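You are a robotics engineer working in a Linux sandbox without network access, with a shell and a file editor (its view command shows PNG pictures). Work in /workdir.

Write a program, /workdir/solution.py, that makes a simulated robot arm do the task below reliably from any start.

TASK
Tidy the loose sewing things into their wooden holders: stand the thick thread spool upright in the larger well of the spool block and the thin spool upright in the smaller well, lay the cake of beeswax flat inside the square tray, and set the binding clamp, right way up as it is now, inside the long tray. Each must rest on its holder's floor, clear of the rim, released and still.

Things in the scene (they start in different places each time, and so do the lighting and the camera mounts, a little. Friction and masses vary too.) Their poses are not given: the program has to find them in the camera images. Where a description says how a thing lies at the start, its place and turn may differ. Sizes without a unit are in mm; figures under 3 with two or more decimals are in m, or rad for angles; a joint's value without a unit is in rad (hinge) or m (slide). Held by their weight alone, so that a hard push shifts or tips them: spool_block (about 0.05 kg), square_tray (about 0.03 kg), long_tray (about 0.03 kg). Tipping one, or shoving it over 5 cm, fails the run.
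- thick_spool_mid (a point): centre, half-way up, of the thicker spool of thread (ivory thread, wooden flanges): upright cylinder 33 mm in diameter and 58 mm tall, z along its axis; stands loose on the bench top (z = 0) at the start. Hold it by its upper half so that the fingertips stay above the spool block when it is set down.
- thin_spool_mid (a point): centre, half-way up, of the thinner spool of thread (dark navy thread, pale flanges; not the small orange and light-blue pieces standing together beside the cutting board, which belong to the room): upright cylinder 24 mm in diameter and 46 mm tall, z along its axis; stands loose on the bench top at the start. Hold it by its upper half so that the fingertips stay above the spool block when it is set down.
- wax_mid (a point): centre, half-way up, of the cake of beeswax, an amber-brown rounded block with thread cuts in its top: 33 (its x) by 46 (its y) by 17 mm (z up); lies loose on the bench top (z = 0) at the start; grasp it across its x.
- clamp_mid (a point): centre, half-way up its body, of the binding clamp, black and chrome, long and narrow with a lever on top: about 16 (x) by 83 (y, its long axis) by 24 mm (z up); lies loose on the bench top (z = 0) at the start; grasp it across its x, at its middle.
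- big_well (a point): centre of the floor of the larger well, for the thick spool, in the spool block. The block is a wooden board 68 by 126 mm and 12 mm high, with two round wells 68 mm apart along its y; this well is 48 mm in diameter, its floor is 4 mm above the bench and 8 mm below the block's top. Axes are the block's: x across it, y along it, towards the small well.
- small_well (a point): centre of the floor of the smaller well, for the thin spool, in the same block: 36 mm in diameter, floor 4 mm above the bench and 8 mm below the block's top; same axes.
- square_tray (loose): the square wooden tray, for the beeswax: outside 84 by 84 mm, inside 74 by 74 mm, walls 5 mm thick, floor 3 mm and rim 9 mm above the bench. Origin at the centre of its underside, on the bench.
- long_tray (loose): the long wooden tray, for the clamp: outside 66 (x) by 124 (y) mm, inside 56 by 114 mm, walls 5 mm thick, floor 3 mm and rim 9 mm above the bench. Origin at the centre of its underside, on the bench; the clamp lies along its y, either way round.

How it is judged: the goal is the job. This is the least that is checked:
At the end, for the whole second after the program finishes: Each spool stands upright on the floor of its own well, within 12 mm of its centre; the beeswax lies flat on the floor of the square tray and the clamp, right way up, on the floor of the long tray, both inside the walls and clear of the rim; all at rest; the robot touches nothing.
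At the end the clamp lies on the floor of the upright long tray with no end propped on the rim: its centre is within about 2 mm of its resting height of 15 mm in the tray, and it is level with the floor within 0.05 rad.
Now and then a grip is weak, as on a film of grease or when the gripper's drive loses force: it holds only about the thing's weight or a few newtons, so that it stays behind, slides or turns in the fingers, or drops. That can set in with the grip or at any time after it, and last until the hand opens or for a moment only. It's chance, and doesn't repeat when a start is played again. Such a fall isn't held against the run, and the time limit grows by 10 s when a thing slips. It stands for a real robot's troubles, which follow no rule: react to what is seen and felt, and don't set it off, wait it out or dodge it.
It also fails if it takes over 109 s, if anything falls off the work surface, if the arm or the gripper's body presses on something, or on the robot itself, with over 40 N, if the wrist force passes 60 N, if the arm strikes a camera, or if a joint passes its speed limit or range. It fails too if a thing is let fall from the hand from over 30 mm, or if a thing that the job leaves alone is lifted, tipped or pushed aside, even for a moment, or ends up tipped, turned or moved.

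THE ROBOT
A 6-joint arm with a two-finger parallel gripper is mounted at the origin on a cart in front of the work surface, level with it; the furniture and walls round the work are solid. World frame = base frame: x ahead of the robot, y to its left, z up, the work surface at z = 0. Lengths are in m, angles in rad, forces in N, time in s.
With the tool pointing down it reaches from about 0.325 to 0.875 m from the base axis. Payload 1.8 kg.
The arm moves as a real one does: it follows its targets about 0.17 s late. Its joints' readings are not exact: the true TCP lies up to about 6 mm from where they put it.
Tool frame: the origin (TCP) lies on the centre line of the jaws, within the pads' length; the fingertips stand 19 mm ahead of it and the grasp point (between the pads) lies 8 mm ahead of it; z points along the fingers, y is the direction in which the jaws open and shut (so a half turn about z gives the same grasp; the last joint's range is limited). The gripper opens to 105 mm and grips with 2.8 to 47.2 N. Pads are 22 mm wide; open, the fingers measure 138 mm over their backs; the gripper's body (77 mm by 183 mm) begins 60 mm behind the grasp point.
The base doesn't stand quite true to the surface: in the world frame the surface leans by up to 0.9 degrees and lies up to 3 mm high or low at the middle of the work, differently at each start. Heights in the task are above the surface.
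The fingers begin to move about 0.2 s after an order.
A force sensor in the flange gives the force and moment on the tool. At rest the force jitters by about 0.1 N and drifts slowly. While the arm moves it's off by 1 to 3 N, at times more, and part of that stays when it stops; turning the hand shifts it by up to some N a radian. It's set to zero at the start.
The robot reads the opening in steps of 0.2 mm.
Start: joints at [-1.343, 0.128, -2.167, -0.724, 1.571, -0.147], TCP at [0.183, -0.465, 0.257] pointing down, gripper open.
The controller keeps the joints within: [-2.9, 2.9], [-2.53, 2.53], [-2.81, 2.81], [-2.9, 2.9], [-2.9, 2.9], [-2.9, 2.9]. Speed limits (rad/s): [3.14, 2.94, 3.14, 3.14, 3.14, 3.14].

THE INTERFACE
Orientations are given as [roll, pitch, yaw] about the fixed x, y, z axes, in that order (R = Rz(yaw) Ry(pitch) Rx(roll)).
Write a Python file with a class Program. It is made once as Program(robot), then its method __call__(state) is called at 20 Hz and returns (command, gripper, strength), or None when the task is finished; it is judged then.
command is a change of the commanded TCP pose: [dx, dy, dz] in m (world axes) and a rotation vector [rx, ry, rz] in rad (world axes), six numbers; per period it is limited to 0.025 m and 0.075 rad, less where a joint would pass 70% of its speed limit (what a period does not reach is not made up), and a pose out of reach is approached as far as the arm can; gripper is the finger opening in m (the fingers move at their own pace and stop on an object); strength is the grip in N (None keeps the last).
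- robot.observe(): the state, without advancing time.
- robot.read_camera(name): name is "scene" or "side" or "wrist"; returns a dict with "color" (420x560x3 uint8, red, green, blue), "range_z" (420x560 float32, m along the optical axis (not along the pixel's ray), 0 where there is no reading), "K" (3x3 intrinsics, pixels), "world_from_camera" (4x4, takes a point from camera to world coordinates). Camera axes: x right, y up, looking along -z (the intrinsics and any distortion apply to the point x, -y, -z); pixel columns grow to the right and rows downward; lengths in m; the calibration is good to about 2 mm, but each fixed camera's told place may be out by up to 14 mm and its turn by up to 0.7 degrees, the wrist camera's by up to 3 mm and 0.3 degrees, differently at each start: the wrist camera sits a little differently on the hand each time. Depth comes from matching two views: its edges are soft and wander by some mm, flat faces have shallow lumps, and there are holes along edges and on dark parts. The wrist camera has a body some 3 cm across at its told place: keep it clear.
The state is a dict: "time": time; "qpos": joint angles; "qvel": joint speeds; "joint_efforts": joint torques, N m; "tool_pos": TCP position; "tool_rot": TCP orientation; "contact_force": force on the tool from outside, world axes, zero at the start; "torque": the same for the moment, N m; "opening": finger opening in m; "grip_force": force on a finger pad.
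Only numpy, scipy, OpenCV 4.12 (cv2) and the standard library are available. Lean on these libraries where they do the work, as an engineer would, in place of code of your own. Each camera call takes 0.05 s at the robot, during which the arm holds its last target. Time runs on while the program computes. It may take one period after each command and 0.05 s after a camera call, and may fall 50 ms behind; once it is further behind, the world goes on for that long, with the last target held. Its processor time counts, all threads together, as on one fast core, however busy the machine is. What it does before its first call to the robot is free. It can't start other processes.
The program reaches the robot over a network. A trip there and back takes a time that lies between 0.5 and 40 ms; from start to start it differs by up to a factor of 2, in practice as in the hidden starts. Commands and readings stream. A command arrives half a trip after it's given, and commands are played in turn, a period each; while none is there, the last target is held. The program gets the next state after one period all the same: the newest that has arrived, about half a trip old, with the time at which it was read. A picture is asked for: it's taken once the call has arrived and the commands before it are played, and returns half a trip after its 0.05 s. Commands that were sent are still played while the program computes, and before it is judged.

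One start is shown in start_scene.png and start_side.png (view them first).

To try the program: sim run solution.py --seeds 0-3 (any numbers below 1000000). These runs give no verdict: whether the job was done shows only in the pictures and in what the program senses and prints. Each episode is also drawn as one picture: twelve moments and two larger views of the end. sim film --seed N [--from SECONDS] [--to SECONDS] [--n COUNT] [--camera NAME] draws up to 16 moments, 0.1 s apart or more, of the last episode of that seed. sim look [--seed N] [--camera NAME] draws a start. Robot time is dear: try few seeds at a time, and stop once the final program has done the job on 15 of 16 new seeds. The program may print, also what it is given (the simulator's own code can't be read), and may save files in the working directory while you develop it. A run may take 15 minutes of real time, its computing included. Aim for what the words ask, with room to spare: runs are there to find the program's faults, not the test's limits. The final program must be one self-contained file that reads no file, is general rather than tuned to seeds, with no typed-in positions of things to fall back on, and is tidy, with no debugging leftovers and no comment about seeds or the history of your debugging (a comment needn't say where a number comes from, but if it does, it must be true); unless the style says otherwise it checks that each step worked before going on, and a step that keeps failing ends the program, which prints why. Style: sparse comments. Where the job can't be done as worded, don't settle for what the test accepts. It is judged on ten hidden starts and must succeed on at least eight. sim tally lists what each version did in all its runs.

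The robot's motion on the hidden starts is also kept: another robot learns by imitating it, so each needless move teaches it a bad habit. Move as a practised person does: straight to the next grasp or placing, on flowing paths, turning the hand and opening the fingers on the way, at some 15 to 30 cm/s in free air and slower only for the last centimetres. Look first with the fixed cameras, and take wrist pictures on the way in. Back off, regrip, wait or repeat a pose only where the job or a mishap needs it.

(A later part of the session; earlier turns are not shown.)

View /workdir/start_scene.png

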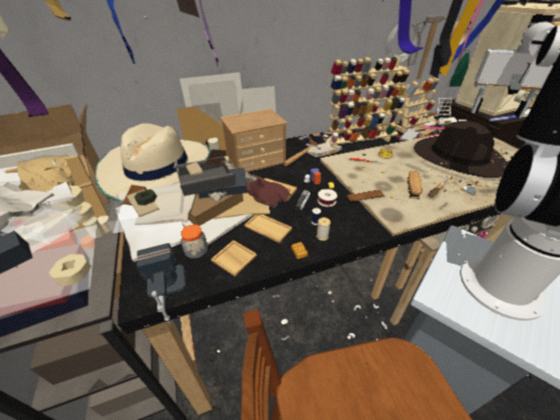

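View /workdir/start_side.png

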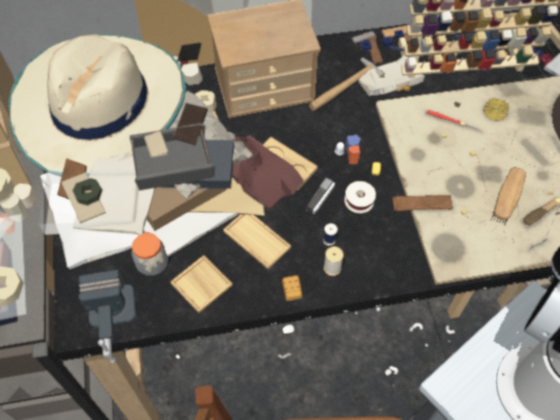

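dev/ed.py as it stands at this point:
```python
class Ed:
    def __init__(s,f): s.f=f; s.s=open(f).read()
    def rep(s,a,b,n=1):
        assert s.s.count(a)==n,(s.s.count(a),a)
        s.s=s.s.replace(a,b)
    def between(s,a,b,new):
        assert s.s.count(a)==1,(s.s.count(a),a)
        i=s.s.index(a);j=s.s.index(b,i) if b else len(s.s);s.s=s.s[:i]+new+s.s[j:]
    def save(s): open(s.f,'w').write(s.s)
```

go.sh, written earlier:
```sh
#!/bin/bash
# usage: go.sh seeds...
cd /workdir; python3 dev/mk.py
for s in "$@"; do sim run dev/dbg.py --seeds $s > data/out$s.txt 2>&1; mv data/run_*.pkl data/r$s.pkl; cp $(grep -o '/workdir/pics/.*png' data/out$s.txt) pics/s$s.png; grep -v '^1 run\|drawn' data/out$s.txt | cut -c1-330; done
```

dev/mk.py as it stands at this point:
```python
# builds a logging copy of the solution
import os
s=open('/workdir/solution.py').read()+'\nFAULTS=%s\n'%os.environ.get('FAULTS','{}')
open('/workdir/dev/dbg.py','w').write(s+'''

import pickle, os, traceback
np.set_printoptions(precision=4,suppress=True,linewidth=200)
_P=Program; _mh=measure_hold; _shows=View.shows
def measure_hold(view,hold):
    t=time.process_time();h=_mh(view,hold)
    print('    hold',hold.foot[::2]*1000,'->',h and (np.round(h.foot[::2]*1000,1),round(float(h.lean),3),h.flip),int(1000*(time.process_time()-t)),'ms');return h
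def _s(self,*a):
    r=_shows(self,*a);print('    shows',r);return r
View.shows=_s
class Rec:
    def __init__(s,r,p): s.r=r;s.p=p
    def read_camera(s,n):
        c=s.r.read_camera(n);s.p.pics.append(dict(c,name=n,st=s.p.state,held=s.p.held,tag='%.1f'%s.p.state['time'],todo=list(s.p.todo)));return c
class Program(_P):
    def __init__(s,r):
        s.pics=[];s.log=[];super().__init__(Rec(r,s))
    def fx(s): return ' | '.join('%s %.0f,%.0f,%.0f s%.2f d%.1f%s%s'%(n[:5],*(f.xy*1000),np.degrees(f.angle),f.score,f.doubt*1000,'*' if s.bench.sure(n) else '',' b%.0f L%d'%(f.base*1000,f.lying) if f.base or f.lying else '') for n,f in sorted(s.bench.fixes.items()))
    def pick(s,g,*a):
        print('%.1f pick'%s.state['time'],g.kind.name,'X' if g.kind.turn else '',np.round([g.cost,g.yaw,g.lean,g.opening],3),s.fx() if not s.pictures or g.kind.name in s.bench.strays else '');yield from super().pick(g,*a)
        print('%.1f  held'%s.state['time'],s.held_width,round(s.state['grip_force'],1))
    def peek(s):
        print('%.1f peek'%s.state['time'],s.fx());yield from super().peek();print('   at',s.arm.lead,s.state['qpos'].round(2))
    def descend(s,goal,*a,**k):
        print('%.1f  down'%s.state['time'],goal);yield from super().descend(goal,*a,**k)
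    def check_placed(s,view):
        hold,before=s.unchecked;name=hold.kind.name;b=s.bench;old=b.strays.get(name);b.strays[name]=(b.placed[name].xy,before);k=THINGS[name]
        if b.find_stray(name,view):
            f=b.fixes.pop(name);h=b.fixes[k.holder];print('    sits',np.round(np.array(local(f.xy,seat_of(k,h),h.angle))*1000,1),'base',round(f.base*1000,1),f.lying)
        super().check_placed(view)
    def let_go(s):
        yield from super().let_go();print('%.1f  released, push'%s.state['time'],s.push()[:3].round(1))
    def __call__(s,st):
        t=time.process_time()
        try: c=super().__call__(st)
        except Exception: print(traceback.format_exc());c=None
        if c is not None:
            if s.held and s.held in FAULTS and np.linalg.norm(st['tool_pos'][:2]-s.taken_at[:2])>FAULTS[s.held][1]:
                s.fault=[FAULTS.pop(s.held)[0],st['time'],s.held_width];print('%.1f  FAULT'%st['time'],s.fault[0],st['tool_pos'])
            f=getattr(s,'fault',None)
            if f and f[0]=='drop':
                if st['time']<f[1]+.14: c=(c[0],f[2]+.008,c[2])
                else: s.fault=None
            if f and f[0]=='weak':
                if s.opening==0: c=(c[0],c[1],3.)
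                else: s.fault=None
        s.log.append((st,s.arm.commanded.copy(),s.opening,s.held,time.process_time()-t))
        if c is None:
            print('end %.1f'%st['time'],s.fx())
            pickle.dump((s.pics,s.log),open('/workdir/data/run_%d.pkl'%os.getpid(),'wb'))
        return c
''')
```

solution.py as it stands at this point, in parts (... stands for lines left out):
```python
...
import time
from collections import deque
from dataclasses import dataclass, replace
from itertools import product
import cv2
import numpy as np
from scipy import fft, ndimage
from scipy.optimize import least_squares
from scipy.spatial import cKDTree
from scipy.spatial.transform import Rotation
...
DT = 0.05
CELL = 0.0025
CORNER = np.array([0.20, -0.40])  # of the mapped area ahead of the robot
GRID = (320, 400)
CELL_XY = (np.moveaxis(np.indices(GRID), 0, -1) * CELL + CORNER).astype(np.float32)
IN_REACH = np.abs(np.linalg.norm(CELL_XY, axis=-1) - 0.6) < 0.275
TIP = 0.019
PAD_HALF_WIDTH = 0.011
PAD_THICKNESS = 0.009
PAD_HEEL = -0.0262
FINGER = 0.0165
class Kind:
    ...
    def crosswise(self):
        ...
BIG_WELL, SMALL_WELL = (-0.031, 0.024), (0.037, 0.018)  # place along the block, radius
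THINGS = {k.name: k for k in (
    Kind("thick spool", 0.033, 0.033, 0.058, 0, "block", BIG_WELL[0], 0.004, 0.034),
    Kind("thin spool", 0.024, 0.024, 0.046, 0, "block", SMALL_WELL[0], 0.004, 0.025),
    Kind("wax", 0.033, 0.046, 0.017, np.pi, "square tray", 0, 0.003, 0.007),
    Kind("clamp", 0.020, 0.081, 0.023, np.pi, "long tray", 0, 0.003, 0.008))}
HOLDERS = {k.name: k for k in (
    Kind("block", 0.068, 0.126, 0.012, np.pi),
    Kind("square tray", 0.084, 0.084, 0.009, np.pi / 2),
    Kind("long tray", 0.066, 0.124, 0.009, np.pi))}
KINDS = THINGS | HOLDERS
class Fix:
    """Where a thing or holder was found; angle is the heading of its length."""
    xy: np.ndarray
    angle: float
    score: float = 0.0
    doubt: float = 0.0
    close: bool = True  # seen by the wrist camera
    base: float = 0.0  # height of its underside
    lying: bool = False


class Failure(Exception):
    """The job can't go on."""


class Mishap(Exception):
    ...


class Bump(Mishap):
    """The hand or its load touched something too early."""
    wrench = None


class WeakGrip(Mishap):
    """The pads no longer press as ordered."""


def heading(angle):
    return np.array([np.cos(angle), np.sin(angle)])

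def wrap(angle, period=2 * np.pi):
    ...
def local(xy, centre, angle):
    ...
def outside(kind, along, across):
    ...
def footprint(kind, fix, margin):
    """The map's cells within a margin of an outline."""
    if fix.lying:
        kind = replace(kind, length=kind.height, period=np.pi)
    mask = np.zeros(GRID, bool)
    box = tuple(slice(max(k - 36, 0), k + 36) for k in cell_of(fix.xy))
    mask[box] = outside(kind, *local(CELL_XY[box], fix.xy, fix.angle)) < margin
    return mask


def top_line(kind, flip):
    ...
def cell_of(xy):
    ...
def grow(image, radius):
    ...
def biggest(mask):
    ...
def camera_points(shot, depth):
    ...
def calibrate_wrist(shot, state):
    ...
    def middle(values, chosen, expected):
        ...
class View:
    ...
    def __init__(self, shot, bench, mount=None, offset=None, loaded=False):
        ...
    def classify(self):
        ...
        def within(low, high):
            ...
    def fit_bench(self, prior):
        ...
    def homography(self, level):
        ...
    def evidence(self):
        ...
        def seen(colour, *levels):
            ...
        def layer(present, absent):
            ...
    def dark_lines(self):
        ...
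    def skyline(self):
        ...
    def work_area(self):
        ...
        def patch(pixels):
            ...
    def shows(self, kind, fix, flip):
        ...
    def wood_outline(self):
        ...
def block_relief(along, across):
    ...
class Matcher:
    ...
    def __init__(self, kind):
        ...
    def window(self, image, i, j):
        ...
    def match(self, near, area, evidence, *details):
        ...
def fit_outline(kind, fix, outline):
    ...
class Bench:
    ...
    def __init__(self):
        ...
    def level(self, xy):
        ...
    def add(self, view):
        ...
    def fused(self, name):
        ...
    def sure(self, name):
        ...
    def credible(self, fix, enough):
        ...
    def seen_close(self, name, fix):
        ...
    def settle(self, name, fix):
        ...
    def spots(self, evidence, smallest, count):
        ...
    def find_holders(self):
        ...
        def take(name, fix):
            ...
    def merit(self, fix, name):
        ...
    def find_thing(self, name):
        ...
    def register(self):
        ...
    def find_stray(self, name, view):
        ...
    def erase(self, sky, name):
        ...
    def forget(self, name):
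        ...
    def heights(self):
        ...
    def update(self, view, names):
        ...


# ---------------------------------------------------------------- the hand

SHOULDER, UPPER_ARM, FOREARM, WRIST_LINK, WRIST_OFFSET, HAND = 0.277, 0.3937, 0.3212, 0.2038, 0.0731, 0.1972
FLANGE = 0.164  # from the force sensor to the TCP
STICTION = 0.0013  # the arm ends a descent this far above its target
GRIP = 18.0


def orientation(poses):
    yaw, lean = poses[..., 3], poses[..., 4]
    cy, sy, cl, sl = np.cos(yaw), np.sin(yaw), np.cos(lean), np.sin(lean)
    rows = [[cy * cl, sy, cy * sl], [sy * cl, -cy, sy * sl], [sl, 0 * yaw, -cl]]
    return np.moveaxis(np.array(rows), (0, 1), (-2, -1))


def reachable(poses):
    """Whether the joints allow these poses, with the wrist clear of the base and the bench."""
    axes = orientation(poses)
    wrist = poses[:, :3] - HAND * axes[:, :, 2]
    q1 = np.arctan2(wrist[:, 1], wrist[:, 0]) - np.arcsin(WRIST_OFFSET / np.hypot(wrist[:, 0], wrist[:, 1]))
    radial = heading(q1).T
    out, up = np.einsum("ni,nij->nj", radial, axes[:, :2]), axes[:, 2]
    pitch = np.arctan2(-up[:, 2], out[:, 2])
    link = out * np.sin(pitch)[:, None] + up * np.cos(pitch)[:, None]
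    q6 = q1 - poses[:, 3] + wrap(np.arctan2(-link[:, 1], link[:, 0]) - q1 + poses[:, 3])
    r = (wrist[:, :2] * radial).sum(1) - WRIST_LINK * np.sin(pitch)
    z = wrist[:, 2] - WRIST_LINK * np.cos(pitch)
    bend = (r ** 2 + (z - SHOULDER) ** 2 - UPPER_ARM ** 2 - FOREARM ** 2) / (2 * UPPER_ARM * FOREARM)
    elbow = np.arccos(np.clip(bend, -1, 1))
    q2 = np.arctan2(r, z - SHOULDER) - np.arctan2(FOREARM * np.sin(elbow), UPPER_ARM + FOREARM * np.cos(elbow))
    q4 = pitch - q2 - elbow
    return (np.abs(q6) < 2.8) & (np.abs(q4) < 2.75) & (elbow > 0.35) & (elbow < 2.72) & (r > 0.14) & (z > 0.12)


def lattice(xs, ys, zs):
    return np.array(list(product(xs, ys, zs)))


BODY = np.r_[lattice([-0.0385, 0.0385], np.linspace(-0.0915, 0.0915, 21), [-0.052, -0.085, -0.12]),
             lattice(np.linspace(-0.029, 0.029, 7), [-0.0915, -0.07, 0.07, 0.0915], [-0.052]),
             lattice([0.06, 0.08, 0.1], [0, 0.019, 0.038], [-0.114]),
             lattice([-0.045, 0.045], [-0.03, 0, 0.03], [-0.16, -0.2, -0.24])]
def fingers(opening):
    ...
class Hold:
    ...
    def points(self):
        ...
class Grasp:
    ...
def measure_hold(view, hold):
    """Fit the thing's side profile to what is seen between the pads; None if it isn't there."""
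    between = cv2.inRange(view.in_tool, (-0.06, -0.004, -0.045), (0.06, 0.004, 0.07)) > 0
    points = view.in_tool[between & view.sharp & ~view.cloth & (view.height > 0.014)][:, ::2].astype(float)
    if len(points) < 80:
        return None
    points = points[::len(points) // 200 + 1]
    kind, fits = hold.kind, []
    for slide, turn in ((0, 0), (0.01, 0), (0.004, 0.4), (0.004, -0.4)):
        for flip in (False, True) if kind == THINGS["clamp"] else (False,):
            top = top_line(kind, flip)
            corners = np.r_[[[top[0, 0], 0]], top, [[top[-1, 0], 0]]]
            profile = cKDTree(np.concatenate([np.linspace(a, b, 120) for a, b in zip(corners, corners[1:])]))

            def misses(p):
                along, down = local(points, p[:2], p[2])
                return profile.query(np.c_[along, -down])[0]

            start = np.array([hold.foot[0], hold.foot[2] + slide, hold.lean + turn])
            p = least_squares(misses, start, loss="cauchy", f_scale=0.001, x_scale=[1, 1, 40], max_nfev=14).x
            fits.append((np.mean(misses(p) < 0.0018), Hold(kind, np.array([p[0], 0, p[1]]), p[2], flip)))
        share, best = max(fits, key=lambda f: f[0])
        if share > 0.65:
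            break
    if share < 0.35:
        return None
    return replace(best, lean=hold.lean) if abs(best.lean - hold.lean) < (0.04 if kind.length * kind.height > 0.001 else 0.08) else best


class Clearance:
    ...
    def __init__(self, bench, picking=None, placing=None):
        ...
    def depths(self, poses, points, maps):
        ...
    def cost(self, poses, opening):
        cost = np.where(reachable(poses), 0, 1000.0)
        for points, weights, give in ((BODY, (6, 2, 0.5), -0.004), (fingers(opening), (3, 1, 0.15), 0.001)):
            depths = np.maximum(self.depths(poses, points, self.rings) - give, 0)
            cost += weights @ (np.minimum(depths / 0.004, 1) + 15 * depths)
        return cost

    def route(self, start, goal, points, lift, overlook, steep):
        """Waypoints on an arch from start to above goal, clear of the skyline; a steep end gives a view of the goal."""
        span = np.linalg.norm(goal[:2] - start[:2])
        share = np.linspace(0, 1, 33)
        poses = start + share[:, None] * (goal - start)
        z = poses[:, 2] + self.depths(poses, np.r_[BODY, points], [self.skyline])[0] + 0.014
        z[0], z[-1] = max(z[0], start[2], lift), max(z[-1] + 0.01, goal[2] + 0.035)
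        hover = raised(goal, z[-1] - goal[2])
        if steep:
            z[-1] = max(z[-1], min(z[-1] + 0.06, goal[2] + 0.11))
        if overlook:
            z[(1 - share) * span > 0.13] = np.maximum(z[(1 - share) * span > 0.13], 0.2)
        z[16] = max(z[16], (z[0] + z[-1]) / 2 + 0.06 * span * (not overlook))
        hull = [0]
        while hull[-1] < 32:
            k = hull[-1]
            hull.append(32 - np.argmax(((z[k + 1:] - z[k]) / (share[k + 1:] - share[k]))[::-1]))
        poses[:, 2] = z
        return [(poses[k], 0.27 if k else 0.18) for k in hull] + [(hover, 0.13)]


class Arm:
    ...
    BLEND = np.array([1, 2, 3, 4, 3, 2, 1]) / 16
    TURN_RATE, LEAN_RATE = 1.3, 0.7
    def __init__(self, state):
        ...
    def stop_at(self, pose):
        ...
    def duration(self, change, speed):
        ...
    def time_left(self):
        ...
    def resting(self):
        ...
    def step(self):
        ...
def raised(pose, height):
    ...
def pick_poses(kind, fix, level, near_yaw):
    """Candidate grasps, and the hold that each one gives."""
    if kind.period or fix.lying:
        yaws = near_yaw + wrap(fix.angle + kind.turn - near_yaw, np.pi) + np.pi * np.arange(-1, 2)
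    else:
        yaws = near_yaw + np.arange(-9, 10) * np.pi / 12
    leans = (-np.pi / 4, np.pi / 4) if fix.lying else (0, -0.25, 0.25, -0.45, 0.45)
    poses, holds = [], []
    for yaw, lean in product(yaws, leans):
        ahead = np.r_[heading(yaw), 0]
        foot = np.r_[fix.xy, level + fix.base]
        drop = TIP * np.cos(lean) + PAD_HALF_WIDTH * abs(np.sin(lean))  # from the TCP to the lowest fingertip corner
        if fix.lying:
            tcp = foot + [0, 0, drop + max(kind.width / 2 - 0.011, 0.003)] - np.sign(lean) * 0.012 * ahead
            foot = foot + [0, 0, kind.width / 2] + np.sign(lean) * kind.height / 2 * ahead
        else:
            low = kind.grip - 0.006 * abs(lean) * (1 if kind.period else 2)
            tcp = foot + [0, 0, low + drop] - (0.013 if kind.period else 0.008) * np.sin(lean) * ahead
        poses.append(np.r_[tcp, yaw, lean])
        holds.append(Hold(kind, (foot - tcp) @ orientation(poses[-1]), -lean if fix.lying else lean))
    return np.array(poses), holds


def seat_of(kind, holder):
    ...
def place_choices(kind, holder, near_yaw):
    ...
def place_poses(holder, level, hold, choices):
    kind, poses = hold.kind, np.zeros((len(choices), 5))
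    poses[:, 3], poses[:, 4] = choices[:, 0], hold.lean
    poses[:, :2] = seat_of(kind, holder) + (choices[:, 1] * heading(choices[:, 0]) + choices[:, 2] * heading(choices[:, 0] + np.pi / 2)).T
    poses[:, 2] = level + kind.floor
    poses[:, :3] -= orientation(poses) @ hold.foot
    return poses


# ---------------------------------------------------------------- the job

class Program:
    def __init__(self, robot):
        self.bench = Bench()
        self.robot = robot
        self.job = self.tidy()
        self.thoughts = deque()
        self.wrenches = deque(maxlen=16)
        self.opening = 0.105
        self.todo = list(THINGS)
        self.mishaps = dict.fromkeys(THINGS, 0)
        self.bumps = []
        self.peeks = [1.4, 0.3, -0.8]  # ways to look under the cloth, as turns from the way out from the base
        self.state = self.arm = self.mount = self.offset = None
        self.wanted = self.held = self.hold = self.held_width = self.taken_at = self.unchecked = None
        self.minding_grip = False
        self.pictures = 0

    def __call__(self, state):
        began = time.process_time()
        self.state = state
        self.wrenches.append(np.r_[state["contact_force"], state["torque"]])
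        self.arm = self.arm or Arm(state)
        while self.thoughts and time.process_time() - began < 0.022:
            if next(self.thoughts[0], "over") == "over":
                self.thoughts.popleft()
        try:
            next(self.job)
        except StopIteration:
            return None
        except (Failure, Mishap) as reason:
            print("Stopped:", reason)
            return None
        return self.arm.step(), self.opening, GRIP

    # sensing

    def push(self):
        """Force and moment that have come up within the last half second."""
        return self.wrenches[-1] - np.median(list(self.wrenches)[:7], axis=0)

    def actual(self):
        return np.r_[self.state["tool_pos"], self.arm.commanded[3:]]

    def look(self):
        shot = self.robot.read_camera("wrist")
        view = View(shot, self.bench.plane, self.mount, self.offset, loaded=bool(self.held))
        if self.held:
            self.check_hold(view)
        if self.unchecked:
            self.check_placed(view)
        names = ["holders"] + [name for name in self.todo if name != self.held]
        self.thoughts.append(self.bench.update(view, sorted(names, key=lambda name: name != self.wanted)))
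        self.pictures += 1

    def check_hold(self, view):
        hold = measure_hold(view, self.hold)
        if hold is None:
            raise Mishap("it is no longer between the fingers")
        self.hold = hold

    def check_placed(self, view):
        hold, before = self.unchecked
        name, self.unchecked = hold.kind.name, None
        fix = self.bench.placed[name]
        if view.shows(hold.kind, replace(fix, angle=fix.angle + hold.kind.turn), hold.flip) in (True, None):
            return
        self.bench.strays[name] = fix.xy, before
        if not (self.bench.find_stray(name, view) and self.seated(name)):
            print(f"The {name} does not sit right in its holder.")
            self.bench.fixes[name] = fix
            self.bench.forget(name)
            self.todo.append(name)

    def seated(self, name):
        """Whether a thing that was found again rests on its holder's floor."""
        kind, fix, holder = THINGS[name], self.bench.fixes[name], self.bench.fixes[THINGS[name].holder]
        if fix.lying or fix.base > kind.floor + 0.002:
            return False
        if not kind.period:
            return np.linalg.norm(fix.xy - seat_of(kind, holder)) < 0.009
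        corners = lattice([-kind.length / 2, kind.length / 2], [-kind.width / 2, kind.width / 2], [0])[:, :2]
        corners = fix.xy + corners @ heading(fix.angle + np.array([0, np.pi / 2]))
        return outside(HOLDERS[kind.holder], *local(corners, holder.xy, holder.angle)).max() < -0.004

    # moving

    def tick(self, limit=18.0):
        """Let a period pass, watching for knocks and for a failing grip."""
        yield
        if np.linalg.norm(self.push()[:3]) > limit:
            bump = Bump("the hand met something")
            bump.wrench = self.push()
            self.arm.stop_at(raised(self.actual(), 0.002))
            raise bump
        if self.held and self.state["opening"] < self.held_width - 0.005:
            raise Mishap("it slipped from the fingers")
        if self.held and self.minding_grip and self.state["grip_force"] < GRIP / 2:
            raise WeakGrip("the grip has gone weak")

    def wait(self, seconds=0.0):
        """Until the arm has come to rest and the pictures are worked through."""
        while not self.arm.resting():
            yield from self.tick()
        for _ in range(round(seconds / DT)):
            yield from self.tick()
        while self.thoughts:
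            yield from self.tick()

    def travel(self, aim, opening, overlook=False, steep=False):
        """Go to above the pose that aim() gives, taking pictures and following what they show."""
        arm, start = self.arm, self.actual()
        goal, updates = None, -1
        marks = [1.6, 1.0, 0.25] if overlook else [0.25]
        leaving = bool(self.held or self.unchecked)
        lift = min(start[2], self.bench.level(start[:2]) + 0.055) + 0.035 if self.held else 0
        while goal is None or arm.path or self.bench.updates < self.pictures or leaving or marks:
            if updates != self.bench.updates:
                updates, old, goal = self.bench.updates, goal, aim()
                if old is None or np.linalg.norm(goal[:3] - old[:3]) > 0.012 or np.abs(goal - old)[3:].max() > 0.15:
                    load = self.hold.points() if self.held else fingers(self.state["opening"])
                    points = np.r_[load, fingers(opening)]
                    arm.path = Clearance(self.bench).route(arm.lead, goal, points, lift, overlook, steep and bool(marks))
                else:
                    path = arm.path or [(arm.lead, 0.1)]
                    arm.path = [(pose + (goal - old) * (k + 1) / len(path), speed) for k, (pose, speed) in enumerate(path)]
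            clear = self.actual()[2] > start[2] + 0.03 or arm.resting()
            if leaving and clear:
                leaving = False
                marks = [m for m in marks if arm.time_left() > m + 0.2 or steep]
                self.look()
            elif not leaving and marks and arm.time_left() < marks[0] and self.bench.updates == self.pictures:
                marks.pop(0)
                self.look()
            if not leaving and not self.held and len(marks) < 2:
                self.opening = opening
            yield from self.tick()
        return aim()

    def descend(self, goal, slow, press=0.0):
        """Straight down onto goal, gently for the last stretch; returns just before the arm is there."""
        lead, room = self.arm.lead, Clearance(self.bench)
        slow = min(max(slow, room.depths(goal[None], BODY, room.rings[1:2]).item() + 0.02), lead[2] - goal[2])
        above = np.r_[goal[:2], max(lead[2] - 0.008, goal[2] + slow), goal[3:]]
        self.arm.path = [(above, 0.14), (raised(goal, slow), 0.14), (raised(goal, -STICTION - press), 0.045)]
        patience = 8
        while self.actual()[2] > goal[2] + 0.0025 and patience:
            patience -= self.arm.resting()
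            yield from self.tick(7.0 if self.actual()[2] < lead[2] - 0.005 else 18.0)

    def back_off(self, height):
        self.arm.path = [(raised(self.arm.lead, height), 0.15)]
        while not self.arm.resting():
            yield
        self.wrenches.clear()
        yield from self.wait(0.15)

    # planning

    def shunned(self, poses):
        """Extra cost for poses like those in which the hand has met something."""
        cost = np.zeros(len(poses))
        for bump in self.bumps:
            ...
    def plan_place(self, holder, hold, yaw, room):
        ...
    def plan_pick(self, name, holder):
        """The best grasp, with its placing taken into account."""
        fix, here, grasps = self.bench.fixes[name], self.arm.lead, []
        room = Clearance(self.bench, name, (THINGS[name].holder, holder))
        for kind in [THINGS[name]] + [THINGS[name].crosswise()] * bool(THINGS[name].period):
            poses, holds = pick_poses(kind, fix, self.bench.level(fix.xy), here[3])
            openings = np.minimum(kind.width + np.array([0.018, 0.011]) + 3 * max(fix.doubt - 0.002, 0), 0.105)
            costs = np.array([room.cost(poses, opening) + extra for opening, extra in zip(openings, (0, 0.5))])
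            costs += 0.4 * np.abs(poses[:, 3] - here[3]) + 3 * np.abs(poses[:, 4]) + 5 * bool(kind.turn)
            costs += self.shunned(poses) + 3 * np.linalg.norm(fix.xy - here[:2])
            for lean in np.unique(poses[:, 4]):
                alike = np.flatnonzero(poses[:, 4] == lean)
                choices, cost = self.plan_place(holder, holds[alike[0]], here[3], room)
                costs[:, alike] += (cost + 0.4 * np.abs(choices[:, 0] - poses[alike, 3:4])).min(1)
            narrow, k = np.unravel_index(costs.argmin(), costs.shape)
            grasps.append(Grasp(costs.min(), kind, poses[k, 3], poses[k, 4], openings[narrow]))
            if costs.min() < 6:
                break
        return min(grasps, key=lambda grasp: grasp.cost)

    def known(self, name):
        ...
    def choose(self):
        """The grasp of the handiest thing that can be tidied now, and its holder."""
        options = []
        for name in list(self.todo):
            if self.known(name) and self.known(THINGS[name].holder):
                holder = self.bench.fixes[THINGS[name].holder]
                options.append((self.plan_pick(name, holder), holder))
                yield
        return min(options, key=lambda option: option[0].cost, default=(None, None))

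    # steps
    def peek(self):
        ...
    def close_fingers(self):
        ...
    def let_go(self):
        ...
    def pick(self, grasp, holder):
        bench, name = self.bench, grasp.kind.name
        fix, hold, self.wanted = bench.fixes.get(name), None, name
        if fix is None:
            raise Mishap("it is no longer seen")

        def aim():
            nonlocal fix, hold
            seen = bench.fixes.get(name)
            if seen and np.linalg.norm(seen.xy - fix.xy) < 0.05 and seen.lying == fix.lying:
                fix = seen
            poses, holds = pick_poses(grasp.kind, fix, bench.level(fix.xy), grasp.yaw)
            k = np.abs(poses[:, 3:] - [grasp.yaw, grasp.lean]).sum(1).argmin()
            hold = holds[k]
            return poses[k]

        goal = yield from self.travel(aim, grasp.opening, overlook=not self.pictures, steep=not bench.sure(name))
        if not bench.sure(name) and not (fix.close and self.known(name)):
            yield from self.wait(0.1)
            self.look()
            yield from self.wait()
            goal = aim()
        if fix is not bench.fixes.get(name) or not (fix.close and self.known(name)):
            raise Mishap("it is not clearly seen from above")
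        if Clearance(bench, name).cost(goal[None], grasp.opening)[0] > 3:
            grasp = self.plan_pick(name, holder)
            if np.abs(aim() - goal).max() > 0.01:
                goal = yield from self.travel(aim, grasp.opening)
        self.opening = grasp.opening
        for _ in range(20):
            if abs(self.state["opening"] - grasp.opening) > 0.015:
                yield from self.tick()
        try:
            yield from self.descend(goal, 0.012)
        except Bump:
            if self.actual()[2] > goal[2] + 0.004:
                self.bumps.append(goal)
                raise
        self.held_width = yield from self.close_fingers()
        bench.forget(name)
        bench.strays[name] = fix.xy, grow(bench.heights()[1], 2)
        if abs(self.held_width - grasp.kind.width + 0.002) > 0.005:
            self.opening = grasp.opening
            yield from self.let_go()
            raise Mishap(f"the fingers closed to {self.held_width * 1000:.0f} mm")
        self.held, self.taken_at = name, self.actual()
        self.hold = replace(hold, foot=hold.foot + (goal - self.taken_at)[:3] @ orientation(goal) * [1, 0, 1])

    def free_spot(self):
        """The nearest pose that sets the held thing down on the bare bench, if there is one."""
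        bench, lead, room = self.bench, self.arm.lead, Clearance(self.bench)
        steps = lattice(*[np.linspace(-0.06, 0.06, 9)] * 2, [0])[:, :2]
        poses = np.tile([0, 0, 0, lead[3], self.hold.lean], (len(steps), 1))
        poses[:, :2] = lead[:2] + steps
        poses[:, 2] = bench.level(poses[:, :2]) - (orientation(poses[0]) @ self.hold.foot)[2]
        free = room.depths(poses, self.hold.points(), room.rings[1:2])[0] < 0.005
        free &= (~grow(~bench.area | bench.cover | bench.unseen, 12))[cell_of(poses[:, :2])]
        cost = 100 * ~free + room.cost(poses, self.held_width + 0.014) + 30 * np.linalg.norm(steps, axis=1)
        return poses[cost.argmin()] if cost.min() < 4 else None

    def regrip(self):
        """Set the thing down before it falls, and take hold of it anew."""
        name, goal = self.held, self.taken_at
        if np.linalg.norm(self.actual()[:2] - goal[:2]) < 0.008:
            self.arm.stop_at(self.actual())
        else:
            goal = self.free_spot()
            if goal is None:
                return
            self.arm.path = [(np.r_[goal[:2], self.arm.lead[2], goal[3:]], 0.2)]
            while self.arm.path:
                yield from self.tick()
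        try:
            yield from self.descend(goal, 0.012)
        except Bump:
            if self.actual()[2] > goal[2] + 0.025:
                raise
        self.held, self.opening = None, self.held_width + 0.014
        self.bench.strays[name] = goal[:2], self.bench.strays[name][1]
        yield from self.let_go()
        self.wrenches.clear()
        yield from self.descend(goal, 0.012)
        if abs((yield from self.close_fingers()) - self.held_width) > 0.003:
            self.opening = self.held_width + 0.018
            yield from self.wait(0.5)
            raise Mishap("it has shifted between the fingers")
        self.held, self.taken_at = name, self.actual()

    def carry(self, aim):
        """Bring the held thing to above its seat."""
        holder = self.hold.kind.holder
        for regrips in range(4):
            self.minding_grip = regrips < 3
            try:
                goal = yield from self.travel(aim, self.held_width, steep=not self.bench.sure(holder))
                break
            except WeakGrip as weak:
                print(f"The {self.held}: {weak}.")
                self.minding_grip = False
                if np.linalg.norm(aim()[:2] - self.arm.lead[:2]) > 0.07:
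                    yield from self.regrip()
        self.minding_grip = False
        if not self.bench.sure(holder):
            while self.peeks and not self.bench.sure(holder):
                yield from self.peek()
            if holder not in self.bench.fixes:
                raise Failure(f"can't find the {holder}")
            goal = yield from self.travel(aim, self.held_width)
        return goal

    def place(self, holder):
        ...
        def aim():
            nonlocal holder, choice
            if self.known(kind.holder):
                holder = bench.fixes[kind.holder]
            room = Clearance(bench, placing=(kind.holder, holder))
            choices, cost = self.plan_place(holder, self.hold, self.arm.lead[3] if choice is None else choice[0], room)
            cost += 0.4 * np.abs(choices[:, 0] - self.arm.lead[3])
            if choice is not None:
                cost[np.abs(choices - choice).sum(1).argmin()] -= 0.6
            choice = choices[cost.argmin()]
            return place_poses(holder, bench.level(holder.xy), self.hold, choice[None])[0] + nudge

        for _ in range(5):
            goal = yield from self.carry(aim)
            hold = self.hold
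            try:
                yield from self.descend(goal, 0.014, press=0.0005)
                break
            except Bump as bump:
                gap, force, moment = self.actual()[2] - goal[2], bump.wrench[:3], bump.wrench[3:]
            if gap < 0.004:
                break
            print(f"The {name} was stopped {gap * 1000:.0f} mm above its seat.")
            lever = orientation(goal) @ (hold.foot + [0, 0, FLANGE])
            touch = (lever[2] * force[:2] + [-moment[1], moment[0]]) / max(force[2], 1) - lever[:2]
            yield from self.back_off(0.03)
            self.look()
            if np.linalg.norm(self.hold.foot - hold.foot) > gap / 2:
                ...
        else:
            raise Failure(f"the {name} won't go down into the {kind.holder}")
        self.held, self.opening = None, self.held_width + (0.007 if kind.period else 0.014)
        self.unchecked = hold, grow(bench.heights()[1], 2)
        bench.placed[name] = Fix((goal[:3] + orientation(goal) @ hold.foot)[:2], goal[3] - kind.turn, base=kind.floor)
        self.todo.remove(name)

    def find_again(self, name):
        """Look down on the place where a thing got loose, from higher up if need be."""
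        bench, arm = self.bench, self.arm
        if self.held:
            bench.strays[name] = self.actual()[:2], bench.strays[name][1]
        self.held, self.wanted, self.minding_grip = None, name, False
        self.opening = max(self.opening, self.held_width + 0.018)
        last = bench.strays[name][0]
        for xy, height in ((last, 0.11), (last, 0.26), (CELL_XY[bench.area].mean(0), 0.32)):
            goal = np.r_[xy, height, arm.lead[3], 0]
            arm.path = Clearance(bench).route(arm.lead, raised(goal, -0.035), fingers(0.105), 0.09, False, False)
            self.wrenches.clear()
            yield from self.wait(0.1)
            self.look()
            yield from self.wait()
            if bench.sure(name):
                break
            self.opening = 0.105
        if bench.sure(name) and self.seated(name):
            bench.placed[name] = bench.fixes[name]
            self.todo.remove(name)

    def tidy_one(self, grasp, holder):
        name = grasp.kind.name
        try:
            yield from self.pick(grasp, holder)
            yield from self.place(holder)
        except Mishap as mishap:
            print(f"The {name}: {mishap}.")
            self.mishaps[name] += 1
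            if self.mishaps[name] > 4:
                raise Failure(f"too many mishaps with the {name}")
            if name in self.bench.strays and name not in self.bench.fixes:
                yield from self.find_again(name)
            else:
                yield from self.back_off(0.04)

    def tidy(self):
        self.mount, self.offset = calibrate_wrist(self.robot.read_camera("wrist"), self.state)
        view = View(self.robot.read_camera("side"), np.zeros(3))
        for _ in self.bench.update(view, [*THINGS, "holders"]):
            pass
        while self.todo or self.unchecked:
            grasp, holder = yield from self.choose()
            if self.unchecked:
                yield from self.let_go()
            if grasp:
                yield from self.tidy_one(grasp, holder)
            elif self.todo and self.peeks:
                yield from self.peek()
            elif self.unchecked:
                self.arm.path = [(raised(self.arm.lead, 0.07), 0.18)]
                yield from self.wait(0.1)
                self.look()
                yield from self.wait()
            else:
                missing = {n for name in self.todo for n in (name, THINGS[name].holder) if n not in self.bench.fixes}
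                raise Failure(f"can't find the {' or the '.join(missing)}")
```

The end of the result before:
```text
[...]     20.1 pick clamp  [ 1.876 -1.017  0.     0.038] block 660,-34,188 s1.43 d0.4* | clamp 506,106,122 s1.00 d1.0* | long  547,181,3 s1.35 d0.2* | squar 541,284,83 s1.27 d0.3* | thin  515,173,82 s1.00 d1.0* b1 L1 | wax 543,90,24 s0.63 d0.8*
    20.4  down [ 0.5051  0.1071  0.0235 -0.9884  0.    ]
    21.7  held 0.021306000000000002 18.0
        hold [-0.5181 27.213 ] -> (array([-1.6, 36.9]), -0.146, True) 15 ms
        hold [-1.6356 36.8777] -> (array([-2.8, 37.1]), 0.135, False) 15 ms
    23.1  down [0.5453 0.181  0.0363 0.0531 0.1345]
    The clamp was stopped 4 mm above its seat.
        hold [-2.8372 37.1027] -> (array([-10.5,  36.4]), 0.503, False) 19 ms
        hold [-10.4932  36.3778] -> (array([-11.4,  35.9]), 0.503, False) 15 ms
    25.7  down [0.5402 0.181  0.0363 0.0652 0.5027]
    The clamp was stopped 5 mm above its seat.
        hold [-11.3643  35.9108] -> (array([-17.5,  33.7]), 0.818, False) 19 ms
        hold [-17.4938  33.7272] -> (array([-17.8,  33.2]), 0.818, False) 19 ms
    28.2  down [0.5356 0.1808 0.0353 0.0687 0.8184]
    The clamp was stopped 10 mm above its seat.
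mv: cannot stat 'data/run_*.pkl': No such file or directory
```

```bash
cd /workdir/dev; python3 - <<'E'
from ed import Ed
e=Ed('../solution.py')
e.rep("kind = replace(kind, length=kind.height, period=np.pi)","kind = replace(kind, width=kind.length, length=kind.height, period=np.pi)")
e.rep("    lying: bool = False\n","    lying: bool = False  # on its side; angle is then the heading of its top\n")
e.rep('''def reachable(poses):
    """Whether the joints allow these poses, with the wrist clear of the base and the bench."""
''','''def reach(poses):
    """Whether the joints allow these poses with the wrist clear of the base, and the forearm's room over the bench."""
''')
e.rep("(elbow < 2.72) & (r > 0.14) & (z > 0.12)\n",'''(elbow < 2.72) & (r > 0.14), z - 0.12


def reachable(poses):
    allowed, room = reach(poses)
    return allowed & (room > 0)
''')
e.rep("[self.skyline])[0] + 0.014\n","[self.skyline])[0] + 0.014\n        z = np.maximum(z, poses[:, 2] - reach(poses)[1])\n")
e.rep("(0.004, 0.4), (0.004, -0.4)):","(0.004, 0.4), (0.004, -0.4), (0, 0.9), (0, -0.9)):")
e.between("    if kind.period or fix.lying:\n        yaws","        poses.append(np.r_[tcp",'''    if kind.period or fix.lying:
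        yaws = near_yaw + wrap(fix.angle + kind.turn * (not fix.lying) - near_yaw, np.pi) + np.pi * np.arange(-1, 2)
    else:
        yaws = near_yaw + np.arange(-9, 10) * np.pi / 12
    leans = (-np.pi / 4, np.pi / 4) if fix.lying else (0, -0.25, 0.25, -0.45, 0.45)
    poses, holds = [], []
    for yaw, lean in product(yaws, leans):
        ahead = np.r_[heading(yaw), 0]
        foot = np.r_[fix.xy, level + fix.base]
        drop = TIP * np.cos(lean) + PAD_HALF_WIDTH * abs(np.sin(lean))  # from the TCP to the lowest fingertip corner
        if fix.lying:
            # The fingers point to its underside; swinging to the opposite lean stands it up.
            under = np.sign(lean) * ahead
            if kind.period and under[:2] @ heading(fix.angle) > 0:
                continue
            tcp = foot + [0, 0, drop + max(kind.length / 2 - 0.011, 0.003)] - max(0.012, 0.029 - kind.height / 2) * under
            foot = foot + [0, 0, kind.length / 2] + kind.height / 2 * under
        else:
            low = kind.grip - 0.006 * abs(lean) * (1 if kind.period else 2)
            tcp = foot + [0, 0, low + drop] - (0.013 if kind.period else 0.008) * np.sin(lean) * ahead
''')
e.rep("        for kind in [THINGS[name]] + [THINGS[name].crosswise()] * bool(THINGS[name].period):\n",
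"        kinds = [THINGS[name], THINGS[name].crosswise()] if THINGS[name].period else [THINGS[name]]\n        for kind in kinds[-1:] if fix.lying else kinds:\n")
e.rep('''        hold = measure_hold(view, self.hold)
        if hold is None:
            raise Mishap("it is no longer between the fingers")
        self.hold = hold
''','''        hold = measure_hold(view, self.hold)
        self.hold = hold or self.hold
        if abs(self.hold.lean - self.planned_lean) > 0.3:
            raise Mishap("it has turned in the fingers")
''')
e.rep("self.held, self.taken_at = name, self.actual()\n        self.hold =","self.held, self.taken_at, self.planned_lean = name, self.actual(), hold.lean\n        self.hold =")
e.rep("self.taken_at = self.unchecked = None","self.taken_at = self.planned_lean = self.unchecked = None")
e.rep('''                options.append((self.plan_pick(name, holder), holder))
                yield
        return min(options, key=lambda option: option[0].cost, default=(None, None))''','''                options.append((self.plan_pick(name, holder), holder))
                yield
        # What got loose comes first: it may lie in another thing's holder.
        return min((option for option in options if option[0].cost < UNREACHABLE), default=(None, None),
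                   key=lambda option: (option[0].kind.name not in self.bench.strays, option[0].cost))''')
e.rep("np.where(reachable(poses), 0, 1000.0)","np.where(reachable(poses), 0, UNREACHABLE)")
e.rep("GRIP = 18.0\n","GRIP = 18.0\nUNREACHABLE = 1000.0  # cost of a pose\n")
e.rep("            choice = choices[cost.argmin()]\n","            if cost.min() > UNREACHABLE - 1:\n                raise Mishap(\"its seat is out of reach with this grip\")\n            choice = choices[cost.argmin()]\n")
e.rep('''            grasp = self.plan_pick(name, holder)
''','''            grasp = self.plan_pick(name, holder)
            if grasp.cost >= UNREACHABLE:
                raise Mishap("it is out of reach")
''')
e.between("    def free_spot(self):","    def carry(self",'''    def free_spot(self):
        """The nearest pose that sets the held thing down on the bare bench, if there is one."""
        bench, lead, room, load = self.bench, self.arm.lead, Clearance(self.bench), self.hold.points()
        steps = lattice(*[np.linspace(-0.06, 0.06, 9)] * 2, [0], [0], [0])
        poses = lead + steps
        poses[:, 2] = bench.level(poses[:, :2]) - (load @ orientation(lead)[2]).min()
        free = room.depths(poses, load, room.rings[1:2])[0] < 0.005
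        free &= (~grow(~bench.area | bench.cover | bench.unseen, 12))[cell_of(poses[:, :2])]
        cost = 100 * ~free + room.cost(poses, self.held_width + 0.014) + 30 * np.linalg.norm(steps, axis=1)
        return poses[cost.argmin()] if cost.min() < 4 else None

    def set_down(self, goal):
        """Lower the held thing until it stands on the bench, and open the fingers."""
        name, lead = self.held, self.arm.lead
        if np.linalg.norm(self.actual()[:2] - goal[:2]) < 0.008 and self.actual()[2] < goal[2] + 0.02:
            self.arm.stop_at(self.actual())
        elif np.linalg.norm(lead[:2] - goal[:2]) < 0.09:
            self.arm.path = [(np.r_[goal[:2], lead[2], goal[3:]], 0.2)]
        else:
            self.arm.path = Clearance(self.bench).route(lead, goal, np.r_[self.hold.points(), fingers(self.held_width)])
        while self.arm.path:
            yield from self.tick()
        try:
            yield from self.descend(goal, 0.012)
        except Bump:
            if self.actual()[2] > goal[2] + 0.025:
                raise Failure(f"the {name} can't be set down")
        self.held, self.opening = None, min(self.held_width + 0.014, 0.105)
        self.bench.strays[name] = goal[:2], self.bench.strays[name][1]
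        yield from self.let_go()
        self.wrenches.clear()

    def regrip(self, goal):
        """Set the thing down before it falls, and take hold of it anew."""
        name = self.held
        yield from self.set_down(goal)
        yield from self.descend(goal, 0.012)
        if abs((yield from self.close_fingers()) - self.held_width) > 0.003:
            raise Mishap("it has shifted between the fingers")
        self.held, self.taken_at = name, self.actual()

''')
e.between("        for regrips in range(4):","        self.minding_grip = False\n        if not self.bench.sure(holder)",'''        regrips = 3
        while True:
            self.minding_grip = regrips > 0
            try:
                goal = yield from self.travel(aim, self.held_width, steep=not self.bench.sure(holder))
                break
            except WeakGrip as weak:
                print(f"The {self.held}: {weak}.")
            self.minding_grip = False
            if np.linalg.norm(self.actual()[:2] - self.taken_at[:2]) < 0.008:
                spot = self.taken_at
            else:
                spot = self.free_spot() if np.linalg.norm(aim()[:2] - self.arm.lead[:2]) > 0.07 else None
            regrips = 0 if spot is None else regrips - 1
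            if spot is not None:
                yield from self.regrip(spot)
''')
e.rep("def lattice(xs, ys, zs):\n    return np.array(list(product(xs, ys, zs)))","def lattice(*axes):\n    return np.array(list(product(*axes)))")
e.rep("[-kind.width / 2, kind.width / 2], [0])[:, :2]","[-kind.width / 2, kind.width / 2])")
e.rep("points, lift, overlook, steep):","points, lift=0.0, overlook=False, steep=False):")
e.between("    def find_again(self","    def tidy(self",'''    def find_again(self, name):
        """Look down on the place where a thing got loose, from higher up if need be."""
        bench, arm, self.wanted = self.bench, self.arm, name
        last = bench.strays[name][0]
        for xy, height in ((last, 0.08), (last, 0.23), (CELL_XY[bench.area].mean(0), 0.29)):
            goal = np.r_[xy, height, arm.lead[3], 0]
            arm.path = Clearance(bench).route(arm.lead, goal, fingers(0.105), lift=0.09)
            yield from self.wait(0.1)
            self.look()
            yield from self.wait()
            if bench.sure(name):
                break
            self.opening = 0.105
        if bench.sure(name) and self.seated(name):
            bench.placed[name] = bench.fixes[name]
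            self.todo.remove(name)

    def recover(self, name):
        """Get the hand empty and clear, and find the thing again if it has been touched."""
        self.minding_grip = False
        if self.held and self.state["opening"] > self.held_width - 0.005:
            yield from self.back_off(0.015)
            spot = self.free_spot()
            try:
                yield from self.set_down(self.taken_at if spot is None else spot)
            except Slip:
                pass
        if self.held:
            self.bench.strays[name] = self.actual()[:2], self.bench.strays[name][1]
            self.arm.stop_at(self.arm.commanded)
            self.held = None
        touched = name in self.bench.strays and name not in self.bench.fixes
        if touched:
            self.opening = min(max(self.held_width, THINGS[name].width) + 0.018, 0.105)
            if self.state["grip_force"] > 1 and self.state["opening"] > 0.005:
                self.held_width = self.state["opening"]
                yield from self.let_go()
        yield from self.back_off(0.04, stay=not touched)
        if touched:
            yield from self.find_again(name)

    def tidy_one(self, grasp, holder):
        name = grasp.kind.name
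        try:
            yield from self.pick(grasp, holder)
            yield from self.place(holder)
        except Mishap as mishap:
            print(f"The {name}: {mishap}.")
            self.mishaps[name] += 1
            if self.mishaps[name] > 4:
                raise Failure(f"too many mishaps with the {name}")
            yield from self.recover(name)

''')
e.rep('''            self.opening = grasp.opening
            yield from self.let_go()
            raise Mishap(f"the fingers closed''','''            raise Mishap(f"the fingers closed''')
e.rep('raise Mishap("it slipped from the fingers")','raise Slip("it slipped from the fingers")')
e.rep("class WeakGrip(Mishap):",'class Slip(Mishap):\n    """The load has left the fingers."""\n\n\nclass WeakGrip(Mishap):')
e.between("    def back_off(self","    # planning",'''    def back_off(self, height):
        """Rise out of a contact."""
        self.arm.path = [(raised(self.arm.lead, height), 0.15)]
        for _ in range(9):
            yield
        self.wrenches = deque([self.wrenches[-1]] * 4, 16)

''')
e.rep("yield from self.back_off(0.04, stay=not touched)","yield from self.back_off(0.04)")
e.rep("            yield from self.back_off(0.03)\n","            yield from self.back_off(0.03)\n            yield from self.wait()\n")
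e.rep('''                raise Failure(f"can't find the {' or the '.join(missing)}")''','''                raise Failure(f"can't find the {' or the '.join(missing)}" if missing else
                              f"can't reach the {' or the '.join(self.todo)}")''')
e.save()
e=Ed('mk.py')
e.rep("        print('%.1f pick'","        if g.kind.name in s.bench.strays: pickle.dump((s.pics,s.log),open('/workdir/data/run_%d.pkl'%os.getpid(),'wb'))\n        print('%.1f pick'")
e.save()
E
FAULTS="{'thin spool':('drop',.03),'clamp':('drop',.02),'thick spool':('drop',.1)}" ./go.sh 30 | grep -v 'shows True\|released'
```

```text
seed 30: ran (20.78 s, 0.1 s of it while the program computed)
  peaks (forces smoothed over 0.04 s; joint_speed as a share of its limit): {'wrist_N': 32.18, 'joint_speed': 0.5}
  printed:
    0.4 pick thick spool  [ 2.33  -1.196  0.     0.051] block 672,-35,189 s0.91 d1.9 | clamp 451,57,90 s0.83 d1.6 | long  557,182,2 s0.98 d1.9 | squar 551,286,85 s0.98 d1.7 | thick 415,147,0 s0.70 d0.7 | thin  467,292,0 s0.77 d1.0 | wax 553,90,19 s0.92 d1.6
    3.5  down [ 0.409   0.1426  0.0491 -1.196   0.    ]
    4.8  held 0.031959 18.0
        hold [-0.1831 52.7528] -> (array([-1.4, 54.1]), 0.0, False) 7 ms
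    5.9  FAULT drop [0.5024 0.0907 0.118 ]
    The thick spool: the grip has gone weak.
    The thick spool: it slipped from the fingers.
    8.0 pick thick spool  [20.22  -0.14  -0.785  0.051] block 659,-34,188 s1.51 d0.4* | clamp 440,54,85 s0.39 d1.2* | long  548,181,3 s1.35 d0.4* | squar 541,285,84 s1.27 d1.0* | thick 640,42,172 s1.00 d1.0* b0 L1 | thin  457,292,0 s0.77 d1.0 | wax 542,90,21 s0.58 d0.9*
    9.2  down [ 0.651   0.0447  0.0242 -0.0463 -0.7854]
    The thick spool: the hand met something.
    11.7 pick thick spool  [41.622 -0.046 -0.785  0.051] block 659,-34,188 s1.51 d0.3* | clamp 440,54,85 s0.39 d1.1* | long  548,181,3 s1.35 d0.4* | squar 540,285,84 s1.27 d0.7* | thick 639,45,177 s1.00 d1.0* b0 L1 | thin  457,292,0 s0.77 d1.0 | wax 543,90,22 s0.60 d0.9*
    12.1  down [ 0.651   0.0447  0.0234 -0.0463 -0.7854]
    The thick spool: the hand met something.
    14.5 pick thick spool  [61.612 -0.046 -0.785  0.051] block 659,-33,188 s1.51 d0.3* | clamp 440,54,85 s0.68 d1.2* | long  548,181,3 s1.35 d0.4* | squar 541,285,84 s1.27 d0.7* | thick 639,45,177 s1.00 d1.0* b0 L1 | thin  457,292,0 s0.77 d1.0 | wax 543,90,21 s0.61 d1.5*
    14.9  down [ 0.651   0.0447  0.0233 -0.0463 -0.7854]
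    The thick spool: the hand met something.
    17.3 pick thick spool  [81.505 -0.046 -0.785  0.051] block 659,-33,188 s1.51 d0.2* | clamp 440,54,85 s0.70 d1.2* | long  548,181,3 s1.35 d0.4* | squar 541,285,84 s1.27 d0.7* | thick 639,45,177 s1.00 d1.0* b0 L1 | thin  457,292,0 s0.77 d1.0 | wax 544,90,21 s0.62 d1.6*
    17.7  down [ 0.651   0.0447  0.0233 -0.0463 -0.7854]
    The thick spool: the hand met something.
    Stopped: too many mishaps with the thick spool
    end 19.5 block 659,-33,188 s1.51 d0.2* | clamp 440,54,85 s0.72 d1.2* | long  548,181,3 s1.35 d0.3* | squar 542,285,84 s1.27 d0.7* | thick 639,45,177 s1.00 d1.0* b0 L1 | thin  457,292,0 s0.77 d1.0 | wax 545,90,21 s0.64 d1.4*
```

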